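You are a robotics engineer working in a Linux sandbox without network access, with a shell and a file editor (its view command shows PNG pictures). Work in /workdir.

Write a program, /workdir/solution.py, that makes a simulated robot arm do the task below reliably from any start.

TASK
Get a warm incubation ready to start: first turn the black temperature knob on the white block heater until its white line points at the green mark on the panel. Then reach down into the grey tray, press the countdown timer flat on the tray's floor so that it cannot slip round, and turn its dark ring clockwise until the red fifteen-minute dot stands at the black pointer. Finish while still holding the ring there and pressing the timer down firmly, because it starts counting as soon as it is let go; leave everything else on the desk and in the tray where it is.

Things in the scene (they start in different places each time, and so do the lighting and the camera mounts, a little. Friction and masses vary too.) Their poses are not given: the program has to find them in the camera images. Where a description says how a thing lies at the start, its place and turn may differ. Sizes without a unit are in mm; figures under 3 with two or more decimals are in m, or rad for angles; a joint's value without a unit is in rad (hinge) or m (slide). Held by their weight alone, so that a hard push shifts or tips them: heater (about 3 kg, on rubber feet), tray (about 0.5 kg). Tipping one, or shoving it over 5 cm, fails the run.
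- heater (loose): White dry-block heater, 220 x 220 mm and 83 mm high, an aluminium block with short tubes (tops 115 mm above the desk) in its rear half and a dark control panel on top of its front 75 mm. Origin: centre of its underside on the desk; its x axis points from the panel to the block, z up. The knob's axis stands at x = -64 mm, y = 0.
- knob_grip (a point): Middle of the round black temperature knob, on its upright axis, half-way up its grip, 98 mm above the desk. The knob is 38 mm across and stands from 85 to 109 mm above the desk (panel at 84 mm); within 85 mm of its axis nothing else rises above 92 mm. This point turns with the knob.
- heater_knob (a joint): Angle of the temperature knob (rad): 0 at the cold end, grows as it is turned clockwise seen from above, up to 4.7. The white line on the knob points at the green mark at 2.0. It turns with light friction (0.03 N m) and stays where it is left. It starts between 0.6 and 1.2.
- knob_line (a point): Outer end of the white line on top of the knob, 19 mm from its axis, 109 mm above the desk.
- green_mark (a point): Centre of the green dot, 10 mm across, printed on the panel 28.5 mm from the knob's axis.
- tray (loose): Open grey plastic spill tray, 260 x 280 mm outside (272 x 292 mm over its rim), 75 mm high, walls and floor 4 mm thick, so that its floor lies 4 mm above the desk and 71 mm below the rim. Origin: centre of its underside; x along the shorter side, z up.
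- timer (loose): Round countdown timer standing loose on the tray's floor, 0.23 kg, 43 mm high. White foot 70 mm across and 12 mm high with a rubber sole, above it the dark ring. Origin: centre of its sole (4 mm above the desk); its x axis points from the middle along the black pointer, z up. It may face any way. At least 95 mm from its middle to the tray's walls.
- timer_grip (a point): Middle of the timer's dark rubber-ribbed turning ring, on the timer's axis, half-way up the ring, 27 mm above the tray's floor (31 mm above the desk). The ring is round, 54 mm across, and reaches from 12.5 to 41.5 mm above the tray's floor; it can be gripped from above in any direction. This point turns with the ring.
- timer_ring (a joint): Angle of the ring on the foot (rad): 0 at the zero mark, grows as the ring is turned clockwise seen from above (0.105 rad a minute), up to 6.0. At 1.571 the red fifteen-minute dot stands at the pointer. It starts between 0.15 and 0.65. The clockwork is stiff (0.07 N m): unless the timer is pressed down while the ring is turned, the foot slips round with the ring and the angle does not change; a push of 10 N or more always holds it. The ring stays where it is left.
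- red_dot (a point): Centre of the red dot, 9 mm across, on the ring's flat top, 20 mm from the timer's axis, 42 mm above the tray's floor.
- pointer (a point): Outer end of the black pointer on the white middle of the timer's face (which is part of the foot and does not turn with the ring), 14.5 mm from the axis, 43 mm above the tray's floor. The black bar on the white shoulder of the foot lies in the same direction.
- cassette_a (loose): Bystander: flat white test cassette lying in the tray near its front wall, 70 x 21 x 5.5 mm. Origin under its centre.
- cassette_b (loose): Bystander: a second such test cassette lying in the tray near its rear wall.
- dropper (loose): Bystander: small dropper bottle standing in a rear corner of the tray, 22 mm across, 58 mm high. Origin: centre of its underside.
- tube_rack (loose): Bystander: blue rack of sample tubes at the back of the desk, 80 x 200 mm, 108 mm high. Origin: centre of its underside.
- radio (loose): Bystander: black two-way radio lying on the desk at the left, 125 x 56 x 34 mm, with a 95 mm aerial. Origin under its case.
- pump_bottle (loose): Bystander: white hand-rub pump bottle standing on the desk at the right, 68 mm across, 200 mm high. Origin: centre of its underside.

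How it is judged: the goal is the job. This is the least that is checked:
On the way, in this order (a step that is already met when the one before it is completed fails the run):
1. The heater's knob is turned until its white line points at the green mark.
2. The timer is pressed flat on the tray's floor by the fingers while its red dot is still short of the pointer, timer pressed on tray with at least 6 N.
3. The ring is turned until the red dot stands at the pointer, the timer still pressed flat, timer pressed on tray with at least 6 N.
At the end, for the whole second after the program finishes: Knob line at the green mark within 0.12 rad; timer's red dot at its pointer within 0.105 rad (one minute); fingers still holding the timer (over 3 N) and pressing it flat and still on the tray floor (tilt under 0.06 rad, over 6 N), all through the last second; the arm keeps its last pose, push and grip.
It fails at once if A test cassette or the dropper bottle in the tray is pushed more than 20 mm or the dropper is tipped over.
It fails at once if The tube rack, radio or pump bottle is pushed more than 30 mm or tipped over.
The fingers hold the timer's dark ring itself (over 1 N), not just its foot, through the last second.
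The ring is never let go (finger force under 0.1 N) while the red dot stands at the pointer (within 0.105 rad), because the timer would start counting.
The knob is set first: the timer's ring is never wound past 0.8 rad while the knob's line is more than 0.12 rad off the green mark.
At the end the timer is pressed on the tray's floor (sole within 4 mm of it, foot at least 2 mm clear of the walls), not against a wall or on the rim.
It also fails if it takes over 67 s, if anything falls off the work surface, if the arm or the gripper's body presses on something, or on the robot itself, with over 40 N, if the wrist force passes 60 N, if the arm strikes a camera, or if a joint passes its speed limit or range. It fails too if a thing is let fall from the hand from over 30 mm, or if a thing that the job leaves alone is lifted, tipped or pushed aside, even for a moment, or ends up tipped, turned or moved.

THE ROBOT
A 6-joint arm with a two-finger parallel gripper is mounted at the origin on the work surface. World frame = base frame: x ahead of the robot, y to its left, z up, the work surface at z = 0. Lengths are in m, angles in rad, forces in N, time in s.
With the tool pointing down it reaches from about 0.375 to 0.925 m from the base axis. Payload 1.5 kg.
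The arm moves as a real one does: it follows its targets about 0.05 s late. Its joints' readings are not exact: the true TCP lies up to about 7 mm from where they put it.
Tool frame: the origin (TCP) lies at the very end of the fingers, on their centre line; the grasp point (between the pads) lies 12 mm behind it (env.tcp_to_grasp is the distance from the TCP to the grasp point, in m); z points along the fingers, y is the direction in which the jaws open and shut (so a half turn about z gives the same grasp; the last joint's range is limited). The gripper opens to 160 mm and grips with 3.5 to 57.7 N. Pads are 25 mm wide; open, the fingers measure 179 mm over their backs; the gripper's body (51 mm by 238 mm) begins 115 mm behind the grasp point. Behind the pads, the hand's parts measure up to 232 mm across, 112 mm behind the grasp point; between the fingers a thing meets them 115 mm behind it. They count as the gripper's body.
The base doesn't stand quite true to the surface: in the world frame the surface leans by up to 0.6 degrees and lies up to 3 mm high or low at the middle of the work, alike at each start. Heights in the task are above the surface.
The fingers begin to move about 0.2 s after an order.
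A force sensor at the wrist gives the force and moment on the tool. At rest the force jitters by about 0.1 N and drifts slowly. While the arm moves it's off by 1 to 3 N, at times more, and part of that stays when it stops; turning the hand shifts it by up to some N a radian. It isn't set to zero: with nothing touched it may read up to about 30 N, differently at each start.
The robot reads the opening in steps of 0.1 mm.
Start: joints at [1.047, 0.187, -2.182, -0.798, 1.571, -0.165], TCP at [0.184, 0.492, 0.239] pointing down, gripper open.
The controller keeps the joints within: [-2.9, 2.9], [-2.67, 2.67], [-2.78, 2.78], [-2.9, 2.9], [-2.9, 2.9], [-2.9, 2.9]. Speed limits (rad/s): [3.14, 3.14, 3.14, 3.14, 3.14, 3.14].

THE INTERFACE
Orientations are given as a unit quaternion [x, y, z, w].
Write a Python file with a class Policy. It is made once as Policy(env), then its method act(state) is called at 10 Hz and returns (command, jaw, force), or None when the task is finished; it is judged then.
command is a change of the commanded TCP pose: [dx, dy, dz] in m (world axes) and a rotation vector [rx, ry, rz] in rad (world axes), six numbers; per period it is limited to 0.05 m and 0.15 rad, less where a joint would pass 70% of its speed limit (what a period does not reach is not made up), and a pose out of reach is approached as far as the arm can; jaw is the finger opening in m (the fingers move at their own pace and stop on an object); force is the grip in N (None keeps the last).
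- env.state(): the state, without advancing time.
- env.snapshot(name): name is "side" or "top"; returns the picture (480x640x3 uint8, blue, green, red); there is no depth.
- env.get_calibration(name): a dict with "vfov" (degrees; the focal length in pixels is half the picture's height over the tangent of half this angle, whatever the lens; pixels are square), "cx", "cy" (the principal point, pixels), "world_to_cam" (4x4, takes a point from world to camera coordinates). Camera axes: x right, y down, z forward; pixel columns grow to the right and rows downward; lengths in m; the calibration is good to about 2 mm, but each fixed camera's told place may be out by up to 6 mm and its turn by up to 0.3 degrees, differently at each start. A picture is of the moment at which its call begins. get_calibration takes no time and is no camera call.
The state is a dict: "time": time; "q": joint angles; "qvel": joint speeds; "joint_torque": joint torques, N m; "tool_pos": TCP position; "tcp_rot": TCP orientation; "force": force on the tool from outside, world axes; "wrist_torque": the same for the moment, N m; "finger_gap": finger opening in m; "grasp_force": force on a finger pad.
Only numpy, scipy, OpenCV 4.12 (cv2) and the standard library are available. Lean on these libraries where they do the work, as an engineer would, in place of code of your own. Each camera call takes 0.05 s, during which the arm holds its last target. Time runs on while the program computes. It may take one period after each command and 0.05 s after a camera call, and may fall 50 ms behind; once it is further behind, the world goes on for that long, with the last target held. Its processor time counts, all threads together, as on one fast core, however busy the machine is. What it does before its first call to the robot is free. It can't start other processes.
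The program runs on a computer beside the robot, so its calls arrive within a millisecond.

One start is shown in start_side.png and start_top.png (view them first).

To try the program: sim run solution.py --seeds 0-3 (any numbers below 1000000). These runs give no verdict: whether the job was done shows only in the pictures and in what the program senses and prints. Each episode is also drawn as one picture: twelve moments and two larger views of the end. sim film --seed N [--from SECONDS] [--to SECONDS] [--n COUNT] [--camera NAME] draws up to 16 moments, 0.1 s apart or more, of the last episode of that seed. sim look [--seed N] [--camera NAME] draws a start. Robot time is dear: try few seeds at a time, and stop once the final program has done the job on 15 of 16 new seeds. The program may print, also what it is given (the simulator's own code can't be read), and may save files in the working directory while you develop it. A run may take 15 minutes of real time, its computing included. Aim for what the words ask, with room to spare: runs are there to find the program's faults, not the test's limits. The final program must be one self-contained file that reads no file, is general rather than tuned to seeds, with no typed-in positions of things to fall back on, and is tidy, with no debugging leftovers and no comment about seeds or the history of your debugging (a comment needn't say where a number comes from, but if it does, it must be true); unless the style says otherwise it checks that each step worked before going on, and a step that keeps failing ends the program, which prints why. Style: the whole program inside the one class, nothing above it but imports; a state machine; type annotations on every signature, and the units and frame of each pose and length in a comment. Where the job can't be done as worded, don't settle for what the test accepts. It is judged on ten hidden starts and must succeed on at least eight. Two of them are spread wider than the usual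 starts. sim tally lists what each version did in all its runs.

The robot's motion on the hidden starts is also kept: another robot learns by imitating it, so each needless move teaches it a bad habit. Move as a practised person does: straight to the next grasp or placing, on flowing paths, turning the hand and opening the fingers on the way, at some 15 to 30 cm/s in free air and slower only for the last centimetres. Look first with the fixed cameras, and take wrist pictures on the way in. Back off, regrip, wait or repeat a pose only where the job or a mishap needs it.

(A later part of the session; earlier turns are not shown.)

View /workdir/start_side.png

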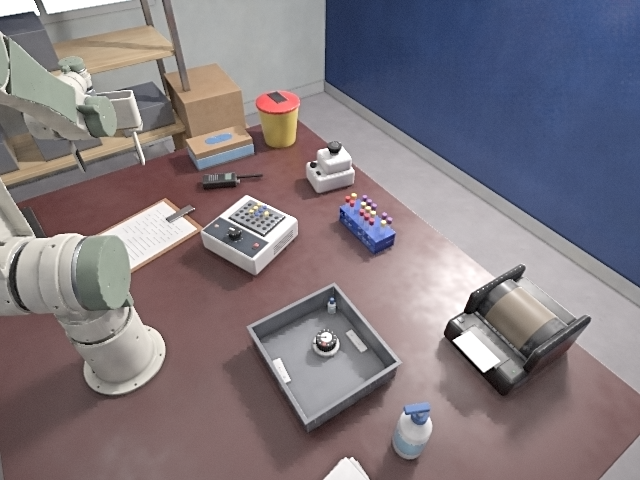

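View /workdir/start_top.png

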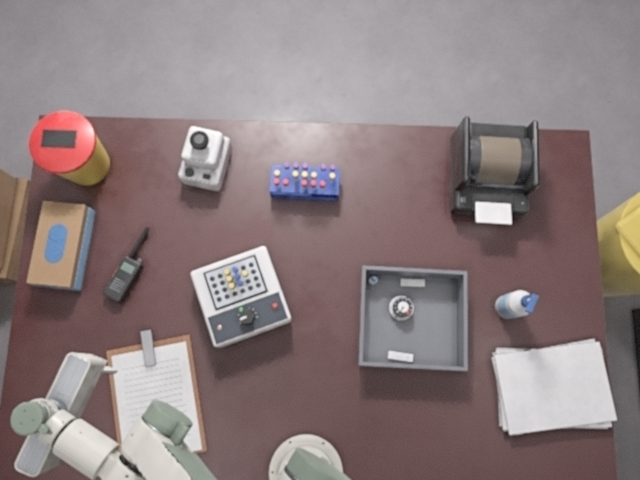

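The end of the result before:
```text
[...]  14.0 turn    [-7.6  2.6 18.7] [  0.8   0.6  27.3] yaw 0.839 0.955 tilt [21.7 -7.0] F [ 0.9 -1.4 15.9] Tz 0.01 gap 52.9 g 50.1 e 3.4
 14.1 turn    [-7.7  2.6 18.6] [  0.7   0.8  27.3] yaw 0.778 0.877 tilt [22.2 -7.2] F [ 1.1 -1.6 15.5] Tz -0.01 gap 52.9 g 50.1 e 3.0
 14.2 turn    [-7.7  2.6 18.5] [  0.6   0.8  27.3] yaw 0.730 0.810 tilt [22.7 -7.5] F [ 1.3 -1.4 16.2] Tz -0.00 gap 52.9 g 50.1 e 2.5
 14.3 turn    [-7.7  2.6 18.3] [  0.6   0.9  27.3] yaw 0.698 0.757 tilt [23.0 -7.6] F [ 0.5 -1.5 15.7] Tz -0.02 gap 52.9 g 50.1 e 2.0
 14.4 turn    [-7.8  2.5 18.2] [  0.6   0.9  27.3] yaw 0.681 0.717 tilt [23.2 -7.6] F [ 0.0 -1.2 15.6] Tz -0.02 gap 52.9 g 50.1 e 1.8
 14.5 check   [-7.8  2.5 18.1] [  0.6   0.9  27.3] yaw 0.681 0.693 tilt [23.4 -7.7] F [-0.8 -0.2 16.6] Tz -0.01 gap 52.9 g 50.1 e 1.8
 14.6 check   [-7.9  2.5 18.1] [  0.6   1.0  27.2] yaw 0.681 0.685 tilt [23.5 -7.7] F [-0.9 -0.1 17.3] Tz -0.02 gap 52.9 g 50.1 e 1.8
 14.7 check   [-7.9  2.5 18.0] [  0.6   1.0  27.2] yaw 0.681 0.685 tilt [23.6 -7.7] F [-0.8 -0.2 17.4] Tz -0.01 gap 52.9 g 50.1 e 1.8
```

View /workdir/pics/film_21_1.png

```bash
cd /workdir; cat > crops.py <<'E'
import pickle,sys,cv2,numpy as np
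rows=[]
for s in sys.argv[1:]:
    log,sh=pickle.load(open(f'd/run{s}.pkl','rb')); row=[]
    first=[x for x in sh if x[2]=='side'][0]
    for nm,z in(('knob',.105),('timer',.04)):
        xs=[x for x in sh if x[0]!='look' and x[1]==nm and x[2]=='side']
        if not xs: row+=[np.zeros((420,420,3),np.uint8)]*2; continue
        x=xs[-1];c=x[6]['seen'].get('side',x[6]['centre']); u=x[4]@[c.real,c.imag,z,1];u=(u[:2]/u[2]).round().astype(int)
        for y in(first,x): row.append(cv2.resize(y[3][u[1]-35:u[1]+25,u[0]-30:u[0]+30],None,fx=7,fy=7,interpolation=cv2.INTER_CUBIC))
    rows.append(np.hstack(row))
cv2.imwrite('a.png',np.vstack(rows))
E
python3 crops.py 1
```

View /workdir/a.png

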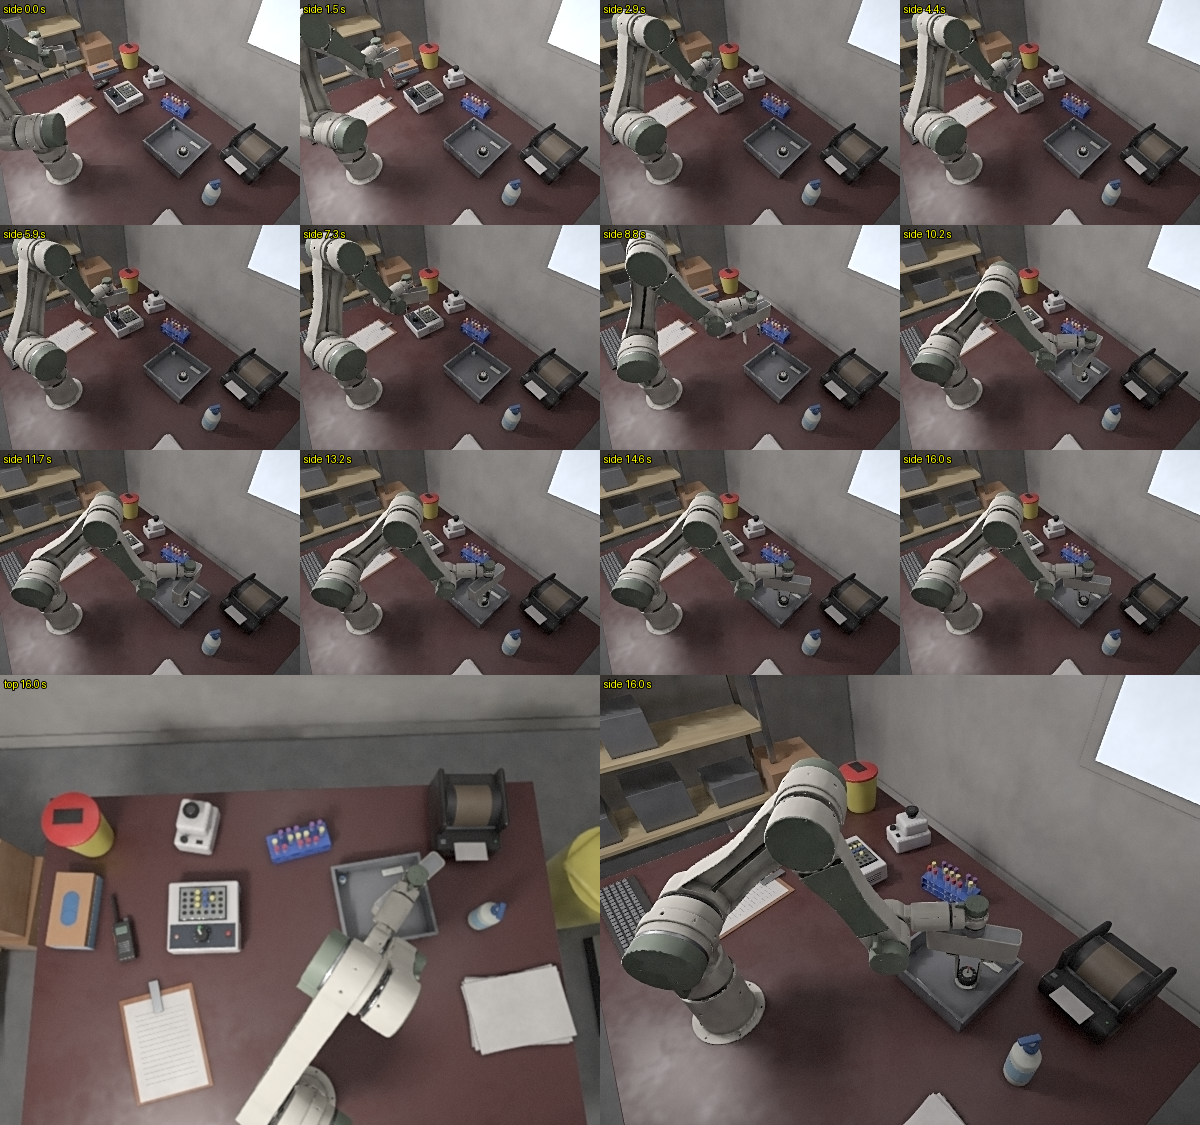

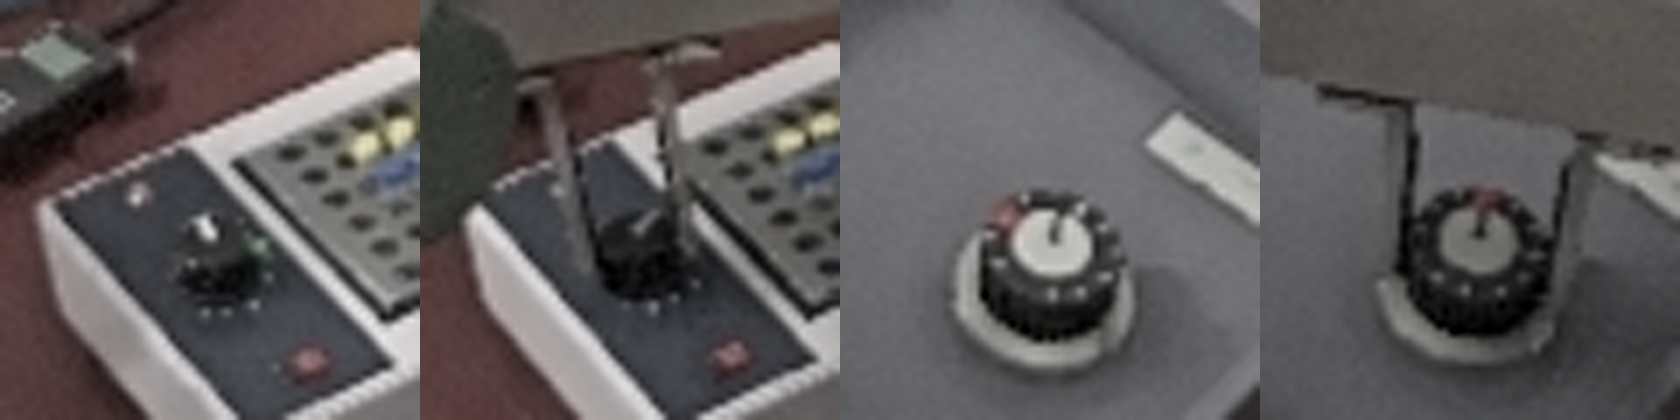

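```bash
cd /workdir; python3 - <<'E'
s=open('solution.py').read()
a=s.index("    def begin_reach"); b=s.index("    # ------------------------------------------------------------------ motion and touch")
s=s[:a]+'''    def begin_reach(self, dial: Dial) -> None:
        """Plans the way to a dial, such that the turn ends with the side camera looking between the fingers."""
        self.dial, self.lean = dial, np.zeros(3)
        yaw = np.angle(dial.centre - self.side_eye) + dial.mark - dial.goal
        yaw = min(yaw, np.angle(dial.centre) + self.WRIST_LIMIT)
        self.plan = self.route(np.array([dial.centre.real, dial.centre.imag, dial.grip_z]), yaw)
        self.enter("reach")

    def reach(self, state: dict) -> None:
        """Travels to the dial, setting the fingers on the way, and comes down round it."""
        above = state["tool_pos"][2] - self.dial.grip_z  # m
        if above > 0.035 or len(self.plan) > 10:
            self.tare = np.array(state["force"])
        elif self.load(state)[2] > self.BUMP:
            self.bumped(state, above)
            return
        if self.position[2] > self.knob.grip_z + 0.03:
            self.jaw = self.opening()
        self.position, self.yaw = self.plan.pop(0)
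        if not self.plan:
            self.jaw, self.squeeze = 0.0, self.FEEL
            self.enter("centre")

    def bumped(self, state: dict, above: float) -> None:
        """The fingertips met something, above (m) over the planned height: the dial's base, or else its top."""
        if above < 0.009:
            self.position[2] = state["tool_pos"][2] + 0.003
            self.jaw, self.squeeze = 0.0, self.FEEL
            self.enter("centre")
        else:
            self.retry("the fingers keep landing on top of it")
            self.begin_reach(self.dial)

    def centre(self, state: dict) -> None:
        """Closes the fingers lightly; the hand gives way to the one that touches first."""
        gap = state["finger_gap"]
        if gap > self.opening() - 0.002:
            self.tare = np.array(state["force"])
        across = np.array([-np.sin(self.yaw), np.cos(self.yaw), 0.0])
        push = self.load(state) @ across
        if gap < self.dial.diameter - 0.005 or self.ticks > 40:
            raise self.Failure("the fingers did not close on it")
        if gap < self.dial.diameter + 0.001:
            self.squeeze = self.dial.grip
            self.enter("load")
        elif abs(push) > 0.5 * self.FEEL and state["grasp_force"] > 0.2 * self.FEEL:
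            self.position = self.position + across * np.sign(push) * min(0.003, (gap - self.dial.diameter) / 4 + 0.0003)

    def bear(self, state: dict) -> None:
        """Waits for the full grip and, on the timer, builds up the downward push."""
        if self.holding(state):
            self.comply(state)
            if not self.dial.press or self.load(state)[2] > 0.8 * self.dial.press:
                self.contacts = [(complex(*state["tool_pos"][:2]), self.yaw)]
                self.begin_turn()
        if self.ticks > 40:
            raise self.Failure("the grip or the push does not build up")

    def begin_turn(self) -> None:
        angle = self.dial.goal - self.dial.mark
        count = max(4, int(np.ceil(abs(angle) / self.TURN_RATE / self.PERIOD)))
        weights = np.sin(np.linspace(0, np.pi, count + 2)[1:-1])
        self.plan = list(angle * weights / weights.sum())
        self.enter("turn")

    def turn(self, state: dict) -> None:
        if not self.holding(state):
            raise self.Failure("the grip was lost")
        self.comply(state)
        if self.dial.press and self.load(state)[2] < 0.6 * self.dial.press:
            if self.ticks > 80:
                raise self.Failure("the push cannot be kept up")
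            return
        step = self.plan.pop(0)
        self.yaw += step
        self.dial.mark += step
        if not self.plan:
            self.enter("check")

    def check(self, state: dict) -> None:
        """Reads the dial between the fingers; turns on if it is off, else moves to what comes next."""
        self.comply(state)
        if self.ticks < 3:
            return
        side = self.photograph("side")
        if self.dial is self.knob:
            self.reread_knob(side)
        else:
            self.reread_timer(side)
        error = self.dial.mark - self.dial.goal
        if abs(error) > self.TOLERANCE:
            self.retry(f"it is still {error:.2f} rad off its mark")
            self.begin_turn()
        elif self.dial is self.knob:
            self.contacts.append((complex(*state["tool_pos"][:2]), self.yaw))
            self.jaw = self.opening()
            self.enter("release")
        else:
            self.enter("hold")

    def release(self, state: dict) -> None:
        """Lets go of the knob. Where it was felt to be corrects where the timer was seen to be."""
        if state["finger_gap"] > self.dial.diameter + 0.006:
            self.timer.centre += 0.6 * (self.felt_axis() - self.knob.centre)
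            self.tries = 0
            self.begin_reach(self.timer)
        elif self.ticks > 20:
            raise self.Failure("the fingers did not open")

    def hold(self, state: dict) -> None:
        """Finishes as soon as grip and push are as they should stay."""
        if self.holding(state) and self.load(state)[2] > 0.8 * self.dial.press:
            self.enter("done")
        elif self.ticks > 20:
            raise self.Failure("it is not held down firmly")
        else:
            self.comply(state)

'''+s[b:]
s=s.replace('self.enter("load")','self.enter("bear")').replace("self.begin_reach(self.knob, state)","self.tries = 0\n        self.begin_reach(self.knob)")
s=s.replace('''"grip": self.grip, "press": self.press,
            "turn": self.turn, "check": self.check, "release": self.release}''','''"centre": self.centre, "bear": self.bear,
            "turn": self.turn, "check": self.check, "release": self.release, "hold": self.hold}''')
s=s.replace('''    Both dials go through the same states:
        look -> reach -> grip -> (press) -> turn -> check -> release -> reach ... -> done''','''    Both dials go through the same states:
        look -> reach -> centre -> bear -> turn -> check -> release    (knob)
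             -> reach -> centre -> bear -> turn -> check -> hold -> done    (timer)''')
a=s.index("    def yield_sideways"); b=s.index("    # ------------------------------------------------------------------ finding the dials")
s=s[:a]+'''    def opening(self) -> float:
        """Finger opening (m) for coming down round the dial; wider after a failed attempt."""
        return self.dial.diameter + 0.036 + 0.012 * self.tries

    def comply(self, state: dict) -> None:
        """Steers towards the dial's downward push with no level force, and keeps the hand upright."""
        error = self.load(state) - [0.0, 0.0, self.dial.press]
        error *= max(0.0, 1 - self.DEADBAND / (np.linalg.norm(error) + 1e-9))
        # The arm gives easily outwards-and-up and round its base, but hardly at right angles to both.
        outward = np.r_[self.position[:2], 0.0] / np.hypot(*self.position[:2])
        soft = np.array([(outward + [0, 0, 1]) / np.sqrt(2), np.cross([0, 0, 1], outward)])
        self.position = self.position + self.STIFF_GAIN * error + self.SOFT_GAIN * soft.T @ soft @ error
        fingers = Rotation.from_quat(state["tcp_rot"]).apply([0, 0, 1])
        self.lean = np.clip(self.lean + 0.25 * np.cross(fingers, [0, 0, -1]), -0.05, 0.05)

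    def felt_axis(self) -> complex:
        """The dial's axis (m): where the fingers' mid-planes before and after the turn cross."""
        across = np.array([[-np.sin(yaw), np.cos(yaw)] for _, yaw in self.contacts])
        places = np.array([[place.real, place.imag] for place, _ in self.contacts])
        return complex(*np.linalg.lstsq(across, (across * places).sum(axis=1), rcond=None)[0])

'''+s[b:]
s=s.replace('''    COMPLIANCE = 0.00006  # m per period for each N of force error
''','''    FEEL = 4.0  # N, grip while closing on a dial
    STIFF_GAIN, SOFT_GAIN = 0.00005, 0.0002  # m per period for each N of force error
    DEADBAND = 1.5  # N of force error left alone
    TOLERANCE = 0.5  # rad off the mark that is left alone
''')
s=s.replace('''        self.eccentricity = 0.0  # m, dial axis along tool x from the TCP
''','''        self.lean = np.zeros(3)  # rad, rotation vector that offsets the arm's bending
        self.contacts: list[tuple[complex, float]] = []  # TCP plan place (m) and yaw while gripping
''')
s=s.replace('target = Rotation.from_euler("xz", [np.pi, self.yaw])','target = Rotation.from_rotvec(self.lean) * Rotation.from_euler("xz", [np.pi, self.yaw])')
a=s.index("    def spot_timer"); b=s.index("        bearings = np.linspace(-np.pi, np.pi, 120")
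s=s[:a]+'''    def reread_timer(self, side: View) -> None:
        """Updates the bearings of red dot and pointer from a picture of the held timer."""
        centre = self.spot_faces(side, self.timer.seen.get("side", self.timer.centre), (0.04, 0.04), 1)[0]
        centre, dots, pointers = self.read_timer(side, centre, self.timer.mark, self.timer.goal, shoulder=False)
        print("reread timer", np.round(centre - self.timer.seen["side"], 4), np.round([dots[0] - self.timer.mark, dots[1], pointers[0] - self.timer.goal, pointers[1]], 3))

    def spot_faces(self, view: View, centre: complex, half: tuple[float, float], count: int) -> np.ndarray:
        """Plan places (m) within a rectangle that look most like the timer's white face."""
        pitch = 0.002  # m per pixel
        plan, places = self.rectify(view, centre, self.FACE_Z, half, pitch)
        disc = np.hypot(*np.mgrid[-10:11, -10:11]) * pitch < self.FACE_RADIUS
        template = cv2.GaussianBlur(disc.astype(np.float32), (0, 0), 1.2)
        score = cv2.matchTemplate(self.grey(plan), template, cv2.TM_CCOEFF_NORMED)
        return self.peaks(score, places[10:-10, 10:-10], count)

    def spot_timer(self, top: View) -> tuple[complex, float]:
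        """Rough timer axis (m) and red dot bearing: a white disc in a dark ring that has one red spot."""
        centres = self.spot_faces(top, 0.6 + 0j, (0.4, 0.6), 8)
'''+s[b:]
s=s.replace('''    def spot_panel''','''    def reread_knob(self, side: View) -> None:
        """Updates the line's bearing from a picture of the held knob."""
        r = self.read_line(side, self.knob.seen["side"], self.knob.mark)
        print("reread knob", np.round([r[0] - self.knob.mark, r[1]], 3))

    def spot_panel''')
open('solution.py','w').write(s)
E
cat > wrap.txt <<'E'

import pickle as _pk, time as _t
_Base=Policy
class Policy(_Base):
    def __init__(s,env):
        super().__init__(env); s.log=[]; s.shots=[]; s.id=_t.time_ns()%10**9; s.after=None
    def photograph(s,n):
        v=super().photograph(n); s.shots.append((s.state,s.dial.name,v.name,v.image.astype(np.uint8),v.projection,v.eye,dict(vars(s.dial)),s.yaw)); return v
    def felt_axis(s):
        r=super().felt_axis(); print('felt-seen mm',np.round((r-s.dial.centre)*1e3,1),{k:np.round((r-v)*1e3,1).item() for k,v in s.dial.seen.items()}); return r
    def audit(s):
        st=yield None
        s.contacts.append((complex(*st["tool_pos"][:2]), s.yaw)); s.felt_axis()
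        F=[]
        for i in range(10):
            F.append(s.load(st)[2]); st=yield np.zeros(6),s.jaw,s.squeeze
        f1=st['force'].copy(); print('hold push',np.round([min(F),max(F)],1),'tilt',np.round(Rotation.from_quat(st['tcp_rot']).apply([0,0,1])[:2],3))
        d=np.r_[st['tool_pos']-s.position,-s.lean]
        for i in range(5): st=yield d/5,s.jaw,s.squeeze
        for i in range(6): st=yield np.zeros(6),0.060,10
        f0=st['force'].copy(); print('true final force',np.round(f1-f0,1)); z0=st['tool_pos'][2]
        if PROBE:
            for i in range(30):
                st=yield np.r_[0,0,-.001,0,0,0],0.060,10
                if st['force'][2]-f0[2]>4: break
            print('room under tips mm',round((z0-st['tool_pos'][2])*1e3,1))
        for i in range(7): st=yield np.r_[0,0,.03,0,0,0],0.075,10
        p=st['tool_pos']; g=np.array([.25,.5,.25])
        for i in range(0 if not AWAY else 18):
            a=np.angle(complex(*p[:2])); f=lambda t:(abs(complex(*p[:2]))*(1-t)+.53*t)*np.exp(1j*(a+(1.2-a)*t)); e=f((i+1)/18)-f(i/18)
            st=yield np.r_[e.real,e.imag,0,0,0,0],0.075,10
        for i in range(2): st=yield np.zeros(6),0.075,10
        s.state='audit'; V=[s.photograph('top'),s.photograph('side')]
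        for v in V:
            k=s.knob;c,y,_=s.fit_panel(v,k.seen[v.name],k.goal-.356); l=s.read_line(v,c,k.goal)
            t=s.timer;c2=s.spot_faces(v,t.seen[v.name],(.04,.04),1)[0]; c2,d,p=s.read_timer(v,c2,t.mark,t.goal,v.name=='top')
            print('AUDIT',v.name,'heater moved',np.round((c-k.seen[v.name])*1e3,1),'knob err %.3f+-%.3f'%(l[0]-y-.356,l[1]),'| timer moved',np.round((c2-t.seen[v.name])*1e3,1),'err %.3f+-%.3f'%(d[0]-p[0],p[1]),'dot %.3f ptr %.3f'%(d[0]-t.mark,p[0]-t.goal))
        yield None
    def act(s,st):
        was=s.state
        if s.after: r=s.after.send(st)
        else:
            r=super().act(st)
            s.log.append(dict(st,state=was,dial=s.dial.name,cmd=s.position.copy(),yaw=s.yaw,tare=s.tare.copy(),ecc=0,centre=s.dial.centre,seen=s.dial.seen))
            if r is None and s.state=='done' and AUDIT:
                print('done at',st['time']); s.after=s.audit(); next(s.after); r=s.after.send(st)
        if r is None:
            print('log',s.id); _pk.dump((s.log,s.shots),open('/workdir/d/r_%d.pkl'%s.id,'wb'))
        return r
AUDIT=AWAY=PROBE=True
E
bash go.sh 0-1; python3 show.py 1;python3 show.py 0 | grep -v reach
```

```text
seed 0: ran (21.36 s, 0.56 s of it while the program computed)
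  peaks (forces smoothed over 0.04 s; joint_speed as a share of its limit): {'wrist_N': 28.55, 'joint_speed': 0.32}
  printed:
    reread knob [0.149 0.018]
    felt-seen mm (-4.6+2j) {'top': (-7.8+2.2j), 'side': (-0.8+2.7j)}
    reread timer (0.0073+0.0034j) [-0.032  0.036 -0.278  0.087]
    Knob set; timer wound to fifteen minutes and held down.
    done at 13.4167
    felt-seen mm (2.4-2.6j) {'top': (-4.3-1.1j), 'side': (4.1-0.5j)}
    hold push [17.4 17.6] tilt [ 0.    -0.001]
    true final force [ 1.1  0.2 17.6]
    room under tips mm 14.0
    AUDIT top heater moved (-0+0j) knob err 0.141+-0.020 | timer moved (4.9+3.7j) err 0.004+-0.023 dot 0.003 ptr -0.002
    AUDIT side heater moved 0j knob err 0.132+-0.019 | timer moved (4.9+3j) err 0.007+-0.070 dot 0.018 ptr 0.011
    log 665072606
seed 1: ran (20.34 s, 0.54 s of it while the program computed)
  peaks (forces smoothed over 0.04 s; joint_speed as a share of its limit): {'wrist_N': 22.39, 'joint_speed': 0.4}
  printed:
    reread knob [0.051 0.05 ]
    felt-seen mm (-2.8-6.6j) {'top': (0.3-12.4j), 'side': (-4+4.4j)}
    reread timer (0.0004-0.0005j) [0.026 0.01  0.026 0.029]
    Knob set; timer wound to fifteen minutes and held down.
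    done at 12.4917
    felt-seen mm (0.7+1.8j) {'top': (1.8-9.2j), 'side': (-2.5+5.1j)}
    hold push [17.2 17.6] tilt [ 0.002 -0.   ]
    true final force [-0.  -0.1 17.5]
    room under tips mm 13.9
    AUDIT top heater moved (0.2-0.4j) knob err -0.016+-0.022 | timer moved (-2.2+3.7j) err 0.009+-0.013 dot -0.013 ptr -0.022
    AUDIT side heater moved (-0-0.2j) knob err 0.030+-0.015 | timer moved (-2.1+4.1j) err -0.014+-0.026 dot -0.027 ptr -0.013
    log 242415266
seed 0 drawn, picture: /workdir/pics/film_23_0.png
seed 1 drawn, picture: /workdir/pics/film_23_1.png
2 run
  0.0 look    [-310.8  196.5  237.3] [-310.8  196.5  237.3] yaw 1.212 1.212 tilt [-3.0 -5.1] F [ 0.0  0.0  0.0] Tz -0.06 gap 160.0 g 0.0 e 0.0
  0.9 reach   [-273.3  172.8  227.3] [-295.3  188.8  235.4] yaw 1.306 1.255 tilt [ 3.1  6.2] F [ 0.0  0.0  0.0] Tz -0.05 gap 147.4 g 0.0 e 0.0
  1.3 reach   [-185.5  117.3  204.1] [-217.6  139.7  214.9] yaw 1.552 1.451 tilt [ 2.5  5.5] F [ 0.0  0.0  0.0] Tz -0.05 gap 75.8 g 0.0 e 0.0
  1.7 reach   [-96.2  60.9 180.5] [-128.8   82.6  190.3] yaw 1.854 1.744 tilt [-1.1  4.3] F [ 0.0  0.0  0.0] Tz -0.03 gap 74.0 g 0.0 e 0.0
  2.1 reach   [-15.1   9.5 157.4] [-40.8  26.9 166.6] yaw 2.096 2.019 tilt [-3.5  3.7] F [ 0.0  0.0  0.0] Tz -0.01 gap 74.0 g 0.0 e 0.0
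  2.4 reach   [ -0.0   0.0 119.9] [   1.3    1.3  139.3] yaw 2.179 2.146 tilt [-0.5  4.5] F [ 0.0  0.0  0.0] Tz 0.01 gap 74.0 g 0.0 e 0.0
  2.5 reach   [ -0.0   0.0 113.1] [   1.5    0.1  124.5] yaw 2.184 2.169 tilt [-5.6  3.0] F [-1.0  0.6 -2.0] Tz 0.01 gap 74.0 g 0.0 e 0.0
  2.6 reach   [ -0.0   0.0 106.4] [   0.9    0.5  115.8] yaw 2.184 2.180 tilt [-6.1  3.7] F [-1.8  1.7 -1.5] Tz 0.01 gap 74.0 g 0.0 e 0.0
  2.7 reach   [-0.0  0.0 99.8] [   2.1    1.1  111.2] yaw 2.184 2.183 tilt [-1.3  5.6] F [-1.5  1.2  0.2] Tz 0.00 gap 74.0 g 0.0 e 0.0
  2.8 reach   [-0.0  0.0 95.5] [   2.1    1.2  104.9] yaw 2.184 2.183 tilt [-0.7  5.7] F [-1.6  1.1  0.1] Tz 0.01 gap 74.0 g 0.0 e 0.0
  2.9 reach   [-0.0  0.0 94.0] [  0.9   1.0  98.2] yaw 2.184 2.183 tilt [-3.7  4.7] F [-2.0  1.0 -1.1] Tz 0.01 gap 74.0 g 0.0 e 0.0
  3.0 centre  [-0.0  0.0 94.0] [  0.6   1.0  95.0] yaw 2.184 2.183 tilt [-4.2  4.6] F [ 0.0  0.0  0.0] Tz 0.02 gap 74.0 g 0.0 e 0.0
  3.1 centre  [-0.0  0.0 94.0] [  1.0   1.4  95.2] yaw 2.184 2.184 tilt [-2.4  5.4] F [ 0.0  0.0  0.0] Tz 0.00 gap 74.0 g 0.0 e 0.0
  3.2 centre  [-0.0  0.0 94.0] [  1.0   1.4  95.1] yaw 2.184 2.184 tilt [-2.6  5.3] F [ 0.1 -0.2 -0.3] Tz 0.01 gap 61.5 g 0.0 e 0.0
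  3.3 centre  [-2.5 -1.7 94.0] [-0.0  0.6 94.8] yaw 2.184 2.184 tilt [-3.8  3.1] F [-8.0 -4.6  8.6] Tz -0.04 gap 50.3 g 4.2 e 0.0
  3.4 centre  [-4.7 -3.3 94.0] [-1.1 -0.1 94.9] yaw 2.184 2.184 tilt [-3.7  2.7] F [-6.4 -4.6  7.5] Tz -0.03 gap 47.8 g 4.0 e 0.0
  3.5 centre  [-5.6 -3.9 94.0] [-3.9 -2.0 94.8] yaw 2.184 2.185 tilt [-3.3  0.4] F [-6.0 -5.6  7.3] Tz -0.01 gap 41.0 g 4.1 e 0.0
  3.6 centre  [-5.6 -3.9 94.0] [-5.3 -2.9 94.9] yaw 2.184 2.185 tilt [-2.9  0.7] F [-1.3 -3.2  1.7] Tz 0.00 gap 37.8 g 4.0 e 0.0
  3.7 bear    [-5.5 -4.2 93.9] [-5.3 -3.0 94.9] yaw 2.184 2.185 tilt [-2.6  1.6] F [ 0.3 -2.6 -0.4] Tz 0.01 gap 37.3 g 25.0 e 0.0
  3.8 turn    [-5.5 -4.5 93.8] [-5.3 -3.0 94.9] yaw 2.162 2.185 tilt [-2.8  2.4] F [-0.6 -2.7 -0.3] Tz 0.02 gap 37.3 g 25.0 e 0.0
  3.9 turn    [-5.6 -4.8 93.6] [-5.3 -3.0 95.0] yaw 2.120 2.173 tilt [-2.5  3.5] F [-1.0 -2.6 -1.4] Tz 0.02 gap 37.3 g 25.0 e 0.0
  4.0 turn    [-5.7 -5.0 93.4] [-5.2 -2.9 95.0] yaw 2.060 2.140 tilt [-1.5  4.3] F [-0.9 -1.8 -2.1] Tz 0.03 gap 37.3 g 25.0 e 0.0
  4.1 turn    [-5.8 -5.2 93.1] [-5.0 -2.8 95.0] yaw 1.983 2.089 tilt [-0.3  4.9] F [ 0.6 -1.0 -2.8] Tz 0.03 gap 37.3 g 25.0 e 0.0
  4.2 turn    [-5.8 -5.4 92.9] [-4.8 -2.7 95.0] yaw 1.894 2.020 tilt [ 0.8  5.2] F [ 1.3 -0.5 -3.2] Tz 0.04 gap 37.3 g 25.0 e 0.0
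  4.3 turn    [-5.7 -5.5 92.7] [-4.5 -2.6 95.0] yaw 1.796 1.936 tilt [ 1.6  5.5] F [ 2.9  1.0 -3.8] Tz 0.04 gap 37.3 g 25.0 e 0.0
  4.4 turn    [-5.5 -5.4 92.6] [-4.1 -2.5 95.0] yaw 1.694 1.842 tilt [ 2.4  5.6] F [ 4.4  2.1 -4.4] Tz 0.04 gap 37.3 g 25.0 e 0.0
  4.5 turn    [-5.1 -5.2 92.5] [-3.7 -2.4 95.0] yaw 1.591 1.742 tilt [ 3.2  5.5] F [ 5.9  3.5 -5.6] Tz 0.04 gap 37.3 g 25.0 e 0.0
  4.6 turn    [-4.9 -5.2 92.3] [-3.3 -2.3 95.0] yaw 1.493 1.639 tilt [ 3.8  4.4] F [ 4.8  2.1 -4.9] Tz 0.03 gap 37.3 g 25.0 e 0.0
  4.7 turn    [-4.6 -5.3 92.1] [-2.8 -2.3 95.0] yaw 1.404 1.539 tilt [ 4.1  2.8] F [ 4.8  1.3 -4.8] Tz 0.01 gap 37.3 g 25.0 e 0.0
  4.8 turn    [-4.4 -5.3 92.1] [-2.3 -2.3 95.0] yaw 1.328 1.446 tilt [ 4.1  1.9] F [ 3.6  1.6 -3.1] Tz 0.00 gap 37.3 g 25.0 e 0.0
  4.9 turn    [-4.1 -5.3 92.0] [-2.0 -2.4 94.9] yaw 1.267 1.363 tilt [ 3.8  1.1] F [ 3.9  1.4 -3.1] Tz 0.00 gap 37.3 g 25.0 e 0.0
  5.0 turn    [-3.9 -5.3 92.0] [-1.7 -2.5 95.0] yaw 1.225 1.295 tilt [ 3.5  0.3] F [ 3.3  0.9 -2.4] Tz -0.00 gap 37.3 g 25.0 e 0.0
  5.1 turn    [-3.7 -5.3 92.0] [-1.5 -2.5 94.9] yaw 1.204 1.245 tilt [ 3.0 -0.4] F [ 3.0  1.1 -2.1] Tz -0.01 gap 37.3 g 25.0 e 0.0
  5.2 check   [-3.5 -5.3 92.1] [-1.3 -2.6 95.0] yaw 1.204 1.214 tilt [ 2.5 -1.0] F [ 2.9  1.0 -0.7] Tz -0.02 gap 37.3 g 25.0 e 0.0
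  5.3 check   [-3.3 -5.2 92.3] [-1.3 -2.6 94.9] yaw 1.204 1.204 tilt [ 1.5 -1.8] F [ 2.3  1.4  0.9] Tz -0.02 gap 37.3 g 25.0 e 0.0
  5.4 check   [-3.0 -4.9 92.7] [-1.3 -2.6 94.9] yaw 1.204 1.204 tilt [ 0.7 -2.3] F [ 1.7  1.6  3.0] Tz -0.03 gap 37.3 g 25.0 e 0.0
  5.5 release [-3.0 -4.9 92.7] [-1.3 -2.6 94.8] yaw 1.204 1.204 tilt [-0.3 -2.9] F [ 1.6  1.9  5.3] Tz -0.03 gap 37.3 g 25.0 e 0.0
  5.6 release [-3.0 -4.9 92.7] [-1.3 -2.6 94.8] yaw 1.204 1.204 tilt [-0.8 -3.2] F [ 0.8  1.6  6.3] Tz -0.03 gap 37.3 g 25.0 e 0.0
  5.7 release [-109.7  612.4   92.7] [-110.5  612.6   92.2] yaw 1.204 1.203 tilt [-8.2 -9.4] F [-0.6 -1.1 -1.4] Tz -0.07 gap 49.8 g 0.0 e 0.0
  6.1 reach   [-109.3  610.2  138.8] [-111.0  613.1  110.6] yaw 1.228 1.214 tilt [-2.7  2.5] F [ 0.0  0.0  0.0] Tz -0.06 gap 74.0 g 0.0 e 0.0
  6.5 reach   [-91.5 510.9 155.0] [-98.1 552.7 158.1] yaw 1.299 1.270 tilt [ 4.2  5.4] F [ 0.0  0.0  0.0] Tz -0.07 gap 85.4 g 0.0 e 0.0
  6.9 reach   [-72.2 403.3 155.0] [-78.8 444.6 157.1] yaw 1.404 1.363 tilt [ 2.3  5.1] F [ 0.0  0.0  0.0] Tz -0.06 gap 90.0 g 0.0 e 0.0
  7.3 reach   [-53.0 295.7 155.0] [-59.7 337.1 157.7] yaw 1.530 1.483 tilt [ 3.3  5.1] F [ 0.0  0.0  0.0] Tz -0.05 gap 90.0 g 0.0 e 0.0
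  7.7 reach   [-33.7 188.1 155.0] [-40.6 229.7 157.4] yaw 1.658 1.612 tilt [ 1.6  5.3] F [ 0.0  0.0  0.0] Tz -0.04 gap 90.0 g 0.0 e 0.0
  8.1 reach   [-14.4  80.5 155.0] [-21.5 122.5 156.8] yaw 1.770 1.732 tilt [-0.1  6.3] F [ 0.0  0.0  0.0] Tz -0.03 gap 90.0 g 0.0 e 0.0
  8.5 reach   [  0.0  -0.0 119.2] [ -0.3  14.9 154.5] yaw 1.849 1.823 tilt [ 6.1  1.2] F [ 0.0  0.0  0.0] Tz -0.02 gap 90.0 g 0.0 e 0.0
  8.9 reach   [ 0.0 -0.0 52.3] [-0.9  1.3 70.2] yaw 1.884 1.874 tilt [-4.3  8.5] F [ 0.0  0.0  0.0] Tz -0.01 gap 90.0 g 0.0 e 0.0
  9.0 reach   [ 0.0 -0.0 45.4] [-1.4  1.5 56.3] yaw 1.885 1.880 tilt [-5.7  9.2] F [ 0.5 -0.5 -0.5] Tz -0.02 gap 90.0 g 0.0 e 0.0
  9.1 reach   [ 0.0 -0.0 38.5] [-0.7  1.6 48.3] yaw 1.885 1.883 tilt [-4.0  8.2] F [ 0.5 -0.1  1.1] Tz -0.01 gap 90.0 g 0.0 e 0.0
  9.2 reach   [ 0.0 -0.0 31.9] [  0.5   1.3  43.3] yaw 1.885 1.885 tilt [-0.9  6.0] F [ 1.0 -0.0  1.8] Tz -0.01 gap 90.0 g 0.0 e 0.0
  9.3 reach   [ 0.0 -0.0 27.5] [  1.1   1.1  37.1] yaw 1.885 1.885 tilt [ 0.2  5.1] F [ 0.5 -0.6  1.5] Tz -0.01 gap 90.0 g 0.0 e 0.0
  9.4 reach   [ 0.0 -0.0 26.0] [  0.4   1.7  30.3] yaw 1.885 1.885 tilt [-2.0  6.8] F [ 0.3 -0.1  0.9] Tz -0.01 gap 90.0 g 0.0 e 0.0
  9.5 centre  [ 0.0 -0.0 26.0] [  0.2   1.9  26.8] yaw 1.885 1.885 tilt [-2.7  7.2] F [ 0.0  0.0  0.0] Tz -0.01 gap 90.0 g 0.0 e 0.0
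  9.6 centre  [ 0.0 -0.0 26.0] [  0.9   1.4  27.1] yaw 1.885 1.885 tilt [-0.9  5.9] F [ 0.0  0.0  0.0] Tz -0.01 gap 90.0 g 0.0 e 0.0
  9.7 centre  [ 0.0 -0.0 26.0] [  1.0   1.3  27.2] yaw 1.885 1.886 tilt [-0.6  5.7] F [ 0.3  0.1  0.3] Tz -0.02 gap 77.5 g 0.0 e 0.0
  9.8 centre  [ 0.0 -0.0 26.0] [  1.1   1.3  27.3] yaw 1.885 1.886 tilt [-0.5  5.6] F [ 0.1  0.0  0.3] Tz -0.01 gap 58.1 g 0.0 e 0.0
  9.9 centre  [ 0.0 -0.0 26.0] [  1.0   1.1  27.3] yaw 1.885 1.885 tilt [-0.7  5.2] F [-0.6 -0.1  0.2] Tz -0.00 gap 53.8 g 4.0 e 0.0
 10.0 bear    [-1.5  0.7 23.5] [  0.9   1.1  27.3] yaw 1.885 1.885 tilt [-0.8  5.1] F [-0.2 -0.5 -0.1] Tz -0.01 gap 52.8 g 50.0 e 0.0
 10.1 bear    [-3.0  1.4 21.3] [  1.0   1.0  27.3] yaw 1.885 1.885 tilt [ 0.8  3.5] F [-1.3  0.5  2.3] Tz -0.02 gap 52.8 g 50.0 e 0.0
 10.2 bear    [-3.7  2.0 20.5] [  1.0   0.9  27.2] yaw 1.885 1.886 tilt [ 5.6 -1.0] F [-5.6  4.3 16.3] Tz -0.03 gap 52.8 g 50.1 e 0.0
 10.3 turn    [-4.1  2.5 20.1] [  1.2   0.8  27.1] yaw 1.869 1.886 tilt [ 8.4 -3.6] F [-4.2  3.7 17.7] Tz -0.04 gap 52.8 g 50.1 e 0.0
 10.4 turn    [-4.5  2.8 19.7] [  1.1   0.8  27.1] yaw 1.837 1.878 tilt [ 8.1 -4.6] F [-3.3  2.5 17.1] Tz 0.06 gap 52.8 g 50.1 e 0.0
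 10.5 turn    [-4.8  3.1 19.4] [  1.1   0.8  27.1] yaw 1.789 1.853 tilt [ 7.5 -4.7] F [-2.9  1.8 16.6] Tz 0.07 gap 52.8 g 50.1 e 0.0
 10.6 turn    [-4.9  3.1 19.3] [  1.0   0.8  27.1] yaw 1.728 1.813 tilt [ 6.9 -4.4] F [-1.9  1.0 17.7] Tz 0.06 gap 52.8 g 50.1 e 0.0
 10.7 turn    [-5.1  3.2 19.3] [  1.0   0.8  27.1] yaw 1.655 1.758 tilt [ 5.9 -3.8] F [-2.9  1.9 20.0] Tz 0.06 gap 52.8 g 50.1 e 0.0
 10.8 turn    [-5.3  3.4 19.4] [  1.0   0.8  27.1] yaw 1.571 1.691 tilt [ 4.8 -3.2] F [-4.5  2.8 22.5] Tz 0.05 gap 52.8 g 50.1 e 0.0
 10.9 turn    [-5.4  3.5 19.5] [  0.8   0.8  27.1] yaw 1.480 1.612 tilt [ 4.0 -2.6] F [-2.5  1.7 20.6] Tz 0.05 gap 52.8 g 50.1 e 0.0
 11.0 turn    [-5.5  3.5 19.4] [  0.7   0.8  27.1] yaw 1.384 1.525 tilt [ 3.4 -2.2] F [-2.1 -0.3 18.9] Tz 0.04 gap 52.8 g 50.1 e 0.0
 11.1 turn    [-5.5  3.4 19.4] [  0.7   0.8  27.1] yaw 1.284 1.431 tilt [ 2.9 -2.0] F [-1.8  0.2 18.3] Tz 0.05 gap 52.8 g 50.1 e 0.0
 11.2 turn    [-5.7  3.4 19.4] [  0.5   0.9  27.1] yaw 1.185 1.333 tilt [ 2.5 -1.8] F [-2.6  0.9 19.7] Tz 0.03 gap 52.8 g 50.1 e 0.0
 11.3 turn    [-5.8  3.5 19.4] [  0.5   0.9  27.1] yaw 1.088 1.234 tilt [ 2.3 -1.7] F [-3.1  1.3 19.9] Tz 0.03 gap 52.8 g 50.1 e 0.0
 11.4 turn    [-6.2  3.4 19.3] [  0.4   0.9  27.1] yaw 0.997 1.136 tilt [ 2.0 -1.6] F [-3.7 -0.1 19.4] Tz 0.02 gap 52.8 g 50.1 e 0.0
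 11.5 turn    [-6.6  3.2 19.2] [  0.3   0.9  27.1] yaw 0.914 1.043 tilt [ 1.9 -1.6] F [-4.8  0.6 20.3] Tz 0.02 gap 52.8 g 50.1 e 0.0
 11.6 turn    [-6.9  3.1 19.2] [  0.2   1.0  27.1] yaw 0.840 0.956 tilt [ 1.9 -1.5] F [-3.6 -0.2 19.5] Tz 0.00 gap 52.8 g 50.1 e 0.0
 11.7 turn    [-7.0  3.0 19.2] [  0.2   1.1  27.1] yaw 0.779 0.878 tilt [ 2.2 -1.1] F [-2.1 -0.3 19.0] Tz 0.00 gap 52.8 g 50.1 e 0.0
 11.8 turn    [-7.2  2.9 19.2] [  0.1   1.1  27.1] yaw 0.732 0.812 tilt [ 2.3 -0.8] F [-2.6 -0.0 19.5] Tz -0.00 gap 52.8 g 50.1 e 0.0
 11.9 turn    [-7.3  2.9 19.1] [  0.1   1.1  27.1] yaw 0.699 0.758 tilt [ 2.3 -0.7] F [-2.3  0.2 18.9] Tz -0.01 gap 52.8 g 50.1 e 0.0
 12.0 turn    [-7.4  2.9 19.1] [  0.1   1.1  27.1] yaw 0.683 0.719 tilt [ 2.2 -0.6] F [-2.3  0.6 18.5] Tz -0.02 gap 52.8 g 50.1 e 0.0
 12.1 check   [-7.6  2.9 19.0] [  0.1   1.1  27.1] yaw 0.683 0.695 tilt [ 2.2 -0.6] F [-2.6  0.9 18.4] Tz -0.01 gap 52.8 g 50.1 e 0.0
 12.2 check   [-7.7  2.9 18.9] [  0.0   1.1  27.1] yaw 0.683 0.687 tilt [ 2.0 -0.5] F [-2.1  0.4 18.3] Tz -0.01 gap 52.8 g 50.1 e 0.0
 12.3 check   [-7.7  2.9 18.9] [  0.0   1.2  27.1] yaw 0.683 0.687 tilt [ 1.9 -0.4] F [-1.6  0.1 17.8] Tz -0.02 gap 52.8 g 50.1 e 0.0
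 12.5 hold    [-7.7  2.9 18.9] [  0.0   1.2  27.1] yaw 0.683 0.686 tilt [ 1.7 -0.3] F [-0.9 -0.2 17.6] Tz -0.02 gap 52.8 g 50.0 e 0.0
  0.0 look    [-377.4  759.3  237.3] [-377.4  759.3  237.3] yaw 1.212 1.212 tilt [-3.0 -5.1] F [ 0.0  0.0  0.0] Tz -0.06 gap 160.0 g 0.0 e 0.0
  4.6 centre  [ 0.0 -0.0 94.0] [  0.2   1.5  95.0] yaw 1.961 1.960 tilt [-3.0  6.8] F [ 0.0  0.0  0.0] Tz -0.05 gap 74.0 g 0.0 e 0.0
  4.7 centre  [ 0.0 -0.0 94.0] [  0.8   1.3  95.1] yaw 1.961 1.961 tilt [-1.3  5.6] F [ 0.0  0.0  0.0] Tz -0.05 gap 74.0 g 0.0 e 0.0
  4.8 centre  [ 0.0 -0.0 94.0] [  0.8   1.5  95.0] yaw 1.961 1.961 tilt [-1.4  5.9] F [ 0.0  0.1 -0.5] Tz -0.05 gap 61.5 g 0.0 e 0.0
  4.9 centre  [-1.3 -0.5 94.0] [-1.1 -0.3 94.8] yaw 1.961 1.961 tilt [-7.5 -0.8] F [-8.7 -1.1  4.9] Tz -0.07 gap 42.5 g 4.4 e 0.0
  5.0 centre  [-1.9 -0.8 94.0] [-2.3 -1.5 94.8] yaw 1.961 1.961 tilt [-9.4 -3.7] F [-6.5 -4.4  2.3] Tz 0.00 gap 39.2 g 4.0 e 0.0
  5.1 centre  [-1.9 -0.8 94.0] [-3.0 -1.8 94.9] yaw 1.961 1.961 tilt [-8.6 -2.6] F [-4.8 -4.2  0.5] Tz -0.01 gap 37.8 g 4.0 e 0.0
  5.2 bear    [-2.5 -1.7 93.9] [-3.1 -1.8 94.9] yaw 1.961 1.961 tilt [-8.2 -2.6] F [-3.7 -4.6 -0.4] Tz -0.02 gap 37.3 g 25.0 e 0.0
  5.3 turn    [-3.1 -2.4 93.6] [-3.1 -1.8 94.9] yaw 1.943 1.961 tilt [-6.9 -1.9] F [-3.3 -4.1 -1.2] Tz -0.06 gap 37.3 g 25.0 e 0.0
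  5.4 turn    [-3.5 -2.9 93.5] [-3.1 -1.8 94.9] yaw 1.909 1.952 tilt [-3.1  1.0] F [-2.6 -3.0 -1.3] Tz -0.01 gap 37.3 g 25.0 e 0.0
  5.5 turn    [-3.9 -3.3 93.4] [-3.3 -1.9 94.9] yaw 1.858 1.925 tilt [ 0.1  3.3] F [-2.9 -2.7 -0.1] Tz -0.01 gap 37.3 g 25.0 e 0.0
  5.6 turn    [-4.2 -3.5 93.3] [-3.5 -1.9 94.9] yaw 1.793 1.882 tilt [ 1.4  3.7] F [-2.8 -1.2  0.2] Tz -0.01 gap 37.3 g 25.0 e 0.0
  5.7 turn    [-4.4 -3.8 93.3] [-3.7 -2.1 94.9] yaw 1.715 1.824 tilt [ 1.9  3.4] F [-2.9 -1.6  1.3] Tz -0.01 gap 37.3 g 25.0 e 0.0
  5.8 turn    [-4.8 -4.1 93.3] [-3.9 -2.1 94.9] yaw 1.627 1.753 tilt [ 2.0  2.8] F [-4.3 -0.5  2.8] Tz -0.01 gap 37.3 g 25.0 e 0.0
  5.9 turn    [-5.1 -4.4 93.6] [-4.2 -2.2 94.8] yaw 1.532 1.670 tilt [ 1.9  2.4] F [-5.4  0.5  5.5] Tz 0.01 gap 37.3 g 25.1 e 0.0
  6.0 turn    [-5.4 -4.5 94.0] [-4.6 -2.2 94.8] yaw 1.432 1.579 tilt [ 2.0  2.2] F [-7.4  2.5  8.3] Tz 0.01 gap 37.3 g 25.1 e 0.0
  6.1 turn    [-5.8 -4.5 94.2] [-5.0 -2.2 94.8] yaw 1.331 1.481 tilt [ 1.8  2.2] F [-6.7  2.0  6.7] Tz 0.00 gap 37.3 g 25.1 e 0.0
  6.2 turn    [-6.2 -4.9 94.4] [-5.4 -2.1 94.8] yaw 1.231 1.380 tilt [ 1.6  2.2] F [-4.9 -0.2  4.2] Tz 0.00 gap 37.3 g 25.0 e 0.0
  6.3 turn    [-6.6 -5.1 94.5] [-5.8 -2.0 94.8] yaw 1.136 1.280 tilt [ 1.7  2.3] F [-5.5  0.8  4.3] Tz 0.00 gap 37.3 g 25.0 e 0.0
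  6.4 turn    [-7.0 -5.0 94.5] [-6.2 -1.8 94.8] yaw 1.048 1.183 tilt [ 1.8  2.5] F [-5.9  2.1  3.9] Tz 0.01 gap 37.3 g 25.0 e 0.0
  6.5 turn    [-7.5 -5.0 94.5] [-6.5 -1.7 94.8] yaw 0.971 1.092 tilt [ 2.1  2.3] F [-5.6  1.5  3.8] Tz 0.00 gap 37.3 g 25.0 e 0.0
  6.6 turn    [-7.7 -4.9 94.5] [-6.8 -1.5 94.8] yaw 0.906 1.009 tilt [ 2.4  1.8] F [-4.5  2.3  3.9] Tz -0.00 gap 37.3 g 25.0 e 0.0
  6.7 turn    [-7.9 -4.8 94.6] [-7.1 -1.3 94.8] yaw 0.855 0.938 tilt [ 2.6  1.6] F [-3.4  1.8  3.7] Tz 0.00 gap 37.3 g 25.0 e 0.0
  6.8 turn    [-8.0 -4.7 94.6] [-7.2 -1.2 94.8] yaw 0.820 0.881 tilt [ 2.4  1.6] F [-3.2  1.9  2.4] Tz 0.01 gap 37.3 g 25.0 e 0.0
  6.9 turn    [-8.2 -4.5 94.6] [-7.4 -1.1 94.8] yaw 0.803 0.838 tilt [ 2.3  1.6] F [-3.3  2.3  2.6] Tz -0.00 gap 37.3 g 25.0 e 0.0
  7.0 check   [-8.3 -4.2 94.6] [-7.5 -1.0 94.8] yaw 0.803 0.812 tilt [ 2.3  1.3] F [-2.2  2.6  1.4] Tz -0.01 gap 37.3 g 25.0 e 0.0
  7.1 check   [-8.3 -3.8 94.4] [-7.5 -1.0 94.9] yaw 0.803 0.803 tilt [ 2.1  0.8] F [-1.3  3.4  0.2] Tz -0.01 gap 37.3 g 25.0 e 0.0
  7.2 check   [-8.3 -3.3 94.2] [-7.6 -1.1 94.9] yaw 0.803 0.803 tilt [ 1.5 -0.4] F [-0.7  3.6 -0.9] Tz 0.01 gap 37.3 g 25.0 e 0.0
  7.4 release [-8.3 -3.3 94.2] [-7.6 -1.0 94.9] yaw 0.803 0.803 tilt [ 0.9 -1.9] F [-0.1  3.7 -2.0] Tz -0.01 gap 37.3 g 25.0 e 0.0
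  7.5 release [-8.3 -3.3 94.2] [-7.6 -1.0 94.9] yaw 0.803 0.803 tilt [ 0.7 -2.8] F [ 0.4  3.3 -2.6] Tz -0.01 gap 37.3 g 25.0 e 0.0
  7.6 release [  32.6 -495.9   94.2] [  34.4 -497.0   97.2] yaw 0.803 0.801 tilt [  4.1 -11.8] F [ 1.1 -1.1  0.7] Tz -0.06 gap 49.9 g 0.0 e 0.0
 10.9 centre  [ 0.0 -0.0 26.0] [  0.5   1.2  27.2] yaw 2.076 2.076 tilt [-3.3  4.9] F [ 0.0  0.0  0.0] Tz -0.05 gap 90.0 g 0.0 e 0.0
 11.0 centre  [ 0.0 -0.0 26.0] [  1.0   1.4  27.2] yaw 2.076 2.076 tilt [-1.7  5.3] F [ 0.0  0.0  0.0] Tz -0.05 gap 90.0 g 0.0 e 0.0
 11.1 centre  [ 0.0 -0.0 26.0] [  1.0   1.4  27.2] yaw 2.076 2.076 tilt [-1.6  5.5] F [ 0.1 -0.1 -0.2] Tz -0.05 gap 77.5 g 0.0 e 0.0
 11.2 centre  [-1.2 -0.6 26.0] [  0.7   1.1  27.0] yaw 2.076 2.076 tilt [-2.3  4.8] F [-2.4 -0.9  1.1] Tz -0.04 gap 58.1 g 0.9 e 0.0
 11.3 centre  [-1.2 -0.6 26.0] [  0.8   1.4  27.2] yaw 2.076 2.076 tilt [-1.7  6.1] F [ 0.1  0.2 -2.0] Tz -0.04 gap 53.8 g 4.0 e 0.0
 11.4 bear    [-2.9 -1.4 23.2] [-0.3  0.8 27.1] yaw 2.076 2.076 tilt [-2.2  5.8] F [-0.2 -0.2 -2.1] Tz -0.04 gap 52.8 g 50.0 e 0.0
 11.5 bear    [-4.5 -2.1 20.5] [  0.1   0.9  27.2] yaw 2.076 2.076 tilt [ 1.4  6.5] F [ 0.4  0.0 -1.7] Tz -0.04 gap 52.8 g 50.0 e 0.0
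 11.6 bear    [-5.1 -1.9 20.5] [  0.5   0.9  26.9] yaw 2.076 2.076 tilt [ 9.3  7.0] F [-7.2 -0.7 23.0] Tz -0.13 gap 52.8 g 50.2 e 0.0
 11.7 turn    [-5.5 -1.5 21.0] [  1.1   0.8  26.8] yaw 2.056 2.075 tilt [ 12.6   7.5] F [-7.0 -0.4 25.8] Tz -0.10 gap 52.9 g 50.2 e 0.0
 11.8 turn    [-5.5 -1.5 21.0] [  1.1   0.8  26.9] yaw 2.017 2.065 tilt [ 10.7   5.8] F [-1.2  0.5 18.8] Tz 0.03 gap 52.9 g 50.2 e 0.0
 11.9 turn    [-5.6 -1.5 20.7] [  1.1   0.9  26.9] yaw 1.960 2.035 tilt [ 7.7  3.9] F [  1.0   1.0  13.8] Tz 0.04 gap 52.9 g 50.1 e 0.0
 12.0 turn    [-5.7 -1.4 20.5] [  1.3   1.0  26.9] yaw 1.889 1.986 tilt [ 6.2  3.2] F [  1.4   1.1  14.8] Tz 0.05 gap 52.9 g 50.1 e 0.0
 12.1 turn    [-5.7 -1.4 20.4] [  1.5   1.1  26.9] yaw 1.806 1.922 tilt [ 5.8  2.7] F [  1.5   1.2  15.9] Tz 0.05 gap 52.9 g 50.1 e 0.0
 12.2 turn    [-5.7 -1.3 20.3] [  1.8   1.2  26.9] yaw 1.715 1.844 tilt [ 5.4  2.2] F [  2.1   1.2  14.9] Tz 0.04 gap 52.9 g 50.1 e 0.0
 12.3 turn    [-5.6 -1.2 20.1] [  2.0   1.3  26.8] yaw 1.619 1.757 tilt [ 4.9  1.6] F [  2.7   1.9  14.4] Tz 0.05 gap 52.9 g 50.1 e 0.0
 12.4 turn    [-5.5 -1.1 19.9] [  2.4   1.3  26.9] yaw 1.524 1.663 tilt [ 4.9  1.1] F [  3.8   1.9  13.6] Tz 0.05 gap 52.9 g 50.1 e 0.0
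 12.5 turn    [-5.4 -0.9 19.8] [  2.7   1.3  26.9] yaw 1.432 1.568 tilt [ 4.8  0.3] F [  3.9   2.2  13.9] Tz 0.05 gap 52.9 g 50.1 e 0.0
 12.6 turn    [-5.2 -0.7 19.7] [  3.0   1.3  26.9] yaw 1.349 1.475 tilt [ 4.6 -0.3] F [  4.3   2.3  13.8] Tz 0.04 gap 52.9 g 50.1 e 0.0
 12.7 turn    [-5.0 -0.9 19.6] [  3.3   1.3  26.8] yaw 1.278 1.388 tilt [ 4.3 -1.0] F [  3.5   0.5  14.4] Tz 0.04 gap 52.9 g 50.1 e 0.0
 12.8 turn    [-4.8 -0.9 19.5] [  3.5   1.2  26.9] yaw 1.221 1.311 tilt [ 4.1 -1.5] F [  3.4   0.5  15.5] Tz 0.04 gap 52.9 g 50.1 e 0.0
 12.9 turn    [-4.6 -1.0 19.5] [  3.7   1.2  26.8] yaw 1.182 1.248 tilt [ 3.8 -1.9] F [ 3.2 -0.1 16.2] Tz 0.03 gap 52.9 g 50.0 e 0.0
 13.0 turn    [-4.4 -1.2 19.7] [  3.9   1.1  26.8] yaw 1.162 1.201 tilt [ 3.3 -2.4] F [ 2.7 -0.7 18.5] Tz 0.03 gap 52.9 g 50.1 e 0.0
 13.1 check   [-4.1 -1.2 19.8] [  4.0   1.1  26.8] yaw 1.162 1.173 tilt [ 2.7 -2.8] F [ 2.9 -0.3 17.8] Tz 0.02 gap 52.9 g 50.0 e 0.0
 13.2 check   [-4.0 -1.3 19.8] [  4.0   1.0  26.8] yaw 1.162 1.164 tilt [ 1.6 -2.3] F [ 2.4 -0.3 17.3] Tz 0.02 gap 52.9 g 50.0 e 0.0
 13.3 check   [-3.9 -1.4 19.8] [  4.0   1.0  26.8] yaw 1.162 1.163 tilt [ 0.7 -1.7] F [ 1.9 -0.2 17.2] Tz 0.02 gap 52.9 g 50.0 e 0.0
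 13.4 hold    [-3.9 -1.4 19.8] [  4.0   1.0  26.8] yaw 1.162 1.163 tilt [ 0.3 -1.2] F [ 1.7 -0.2 17.4] Tz 0.02 gap 52.9 g 50.0 e 0.0
```

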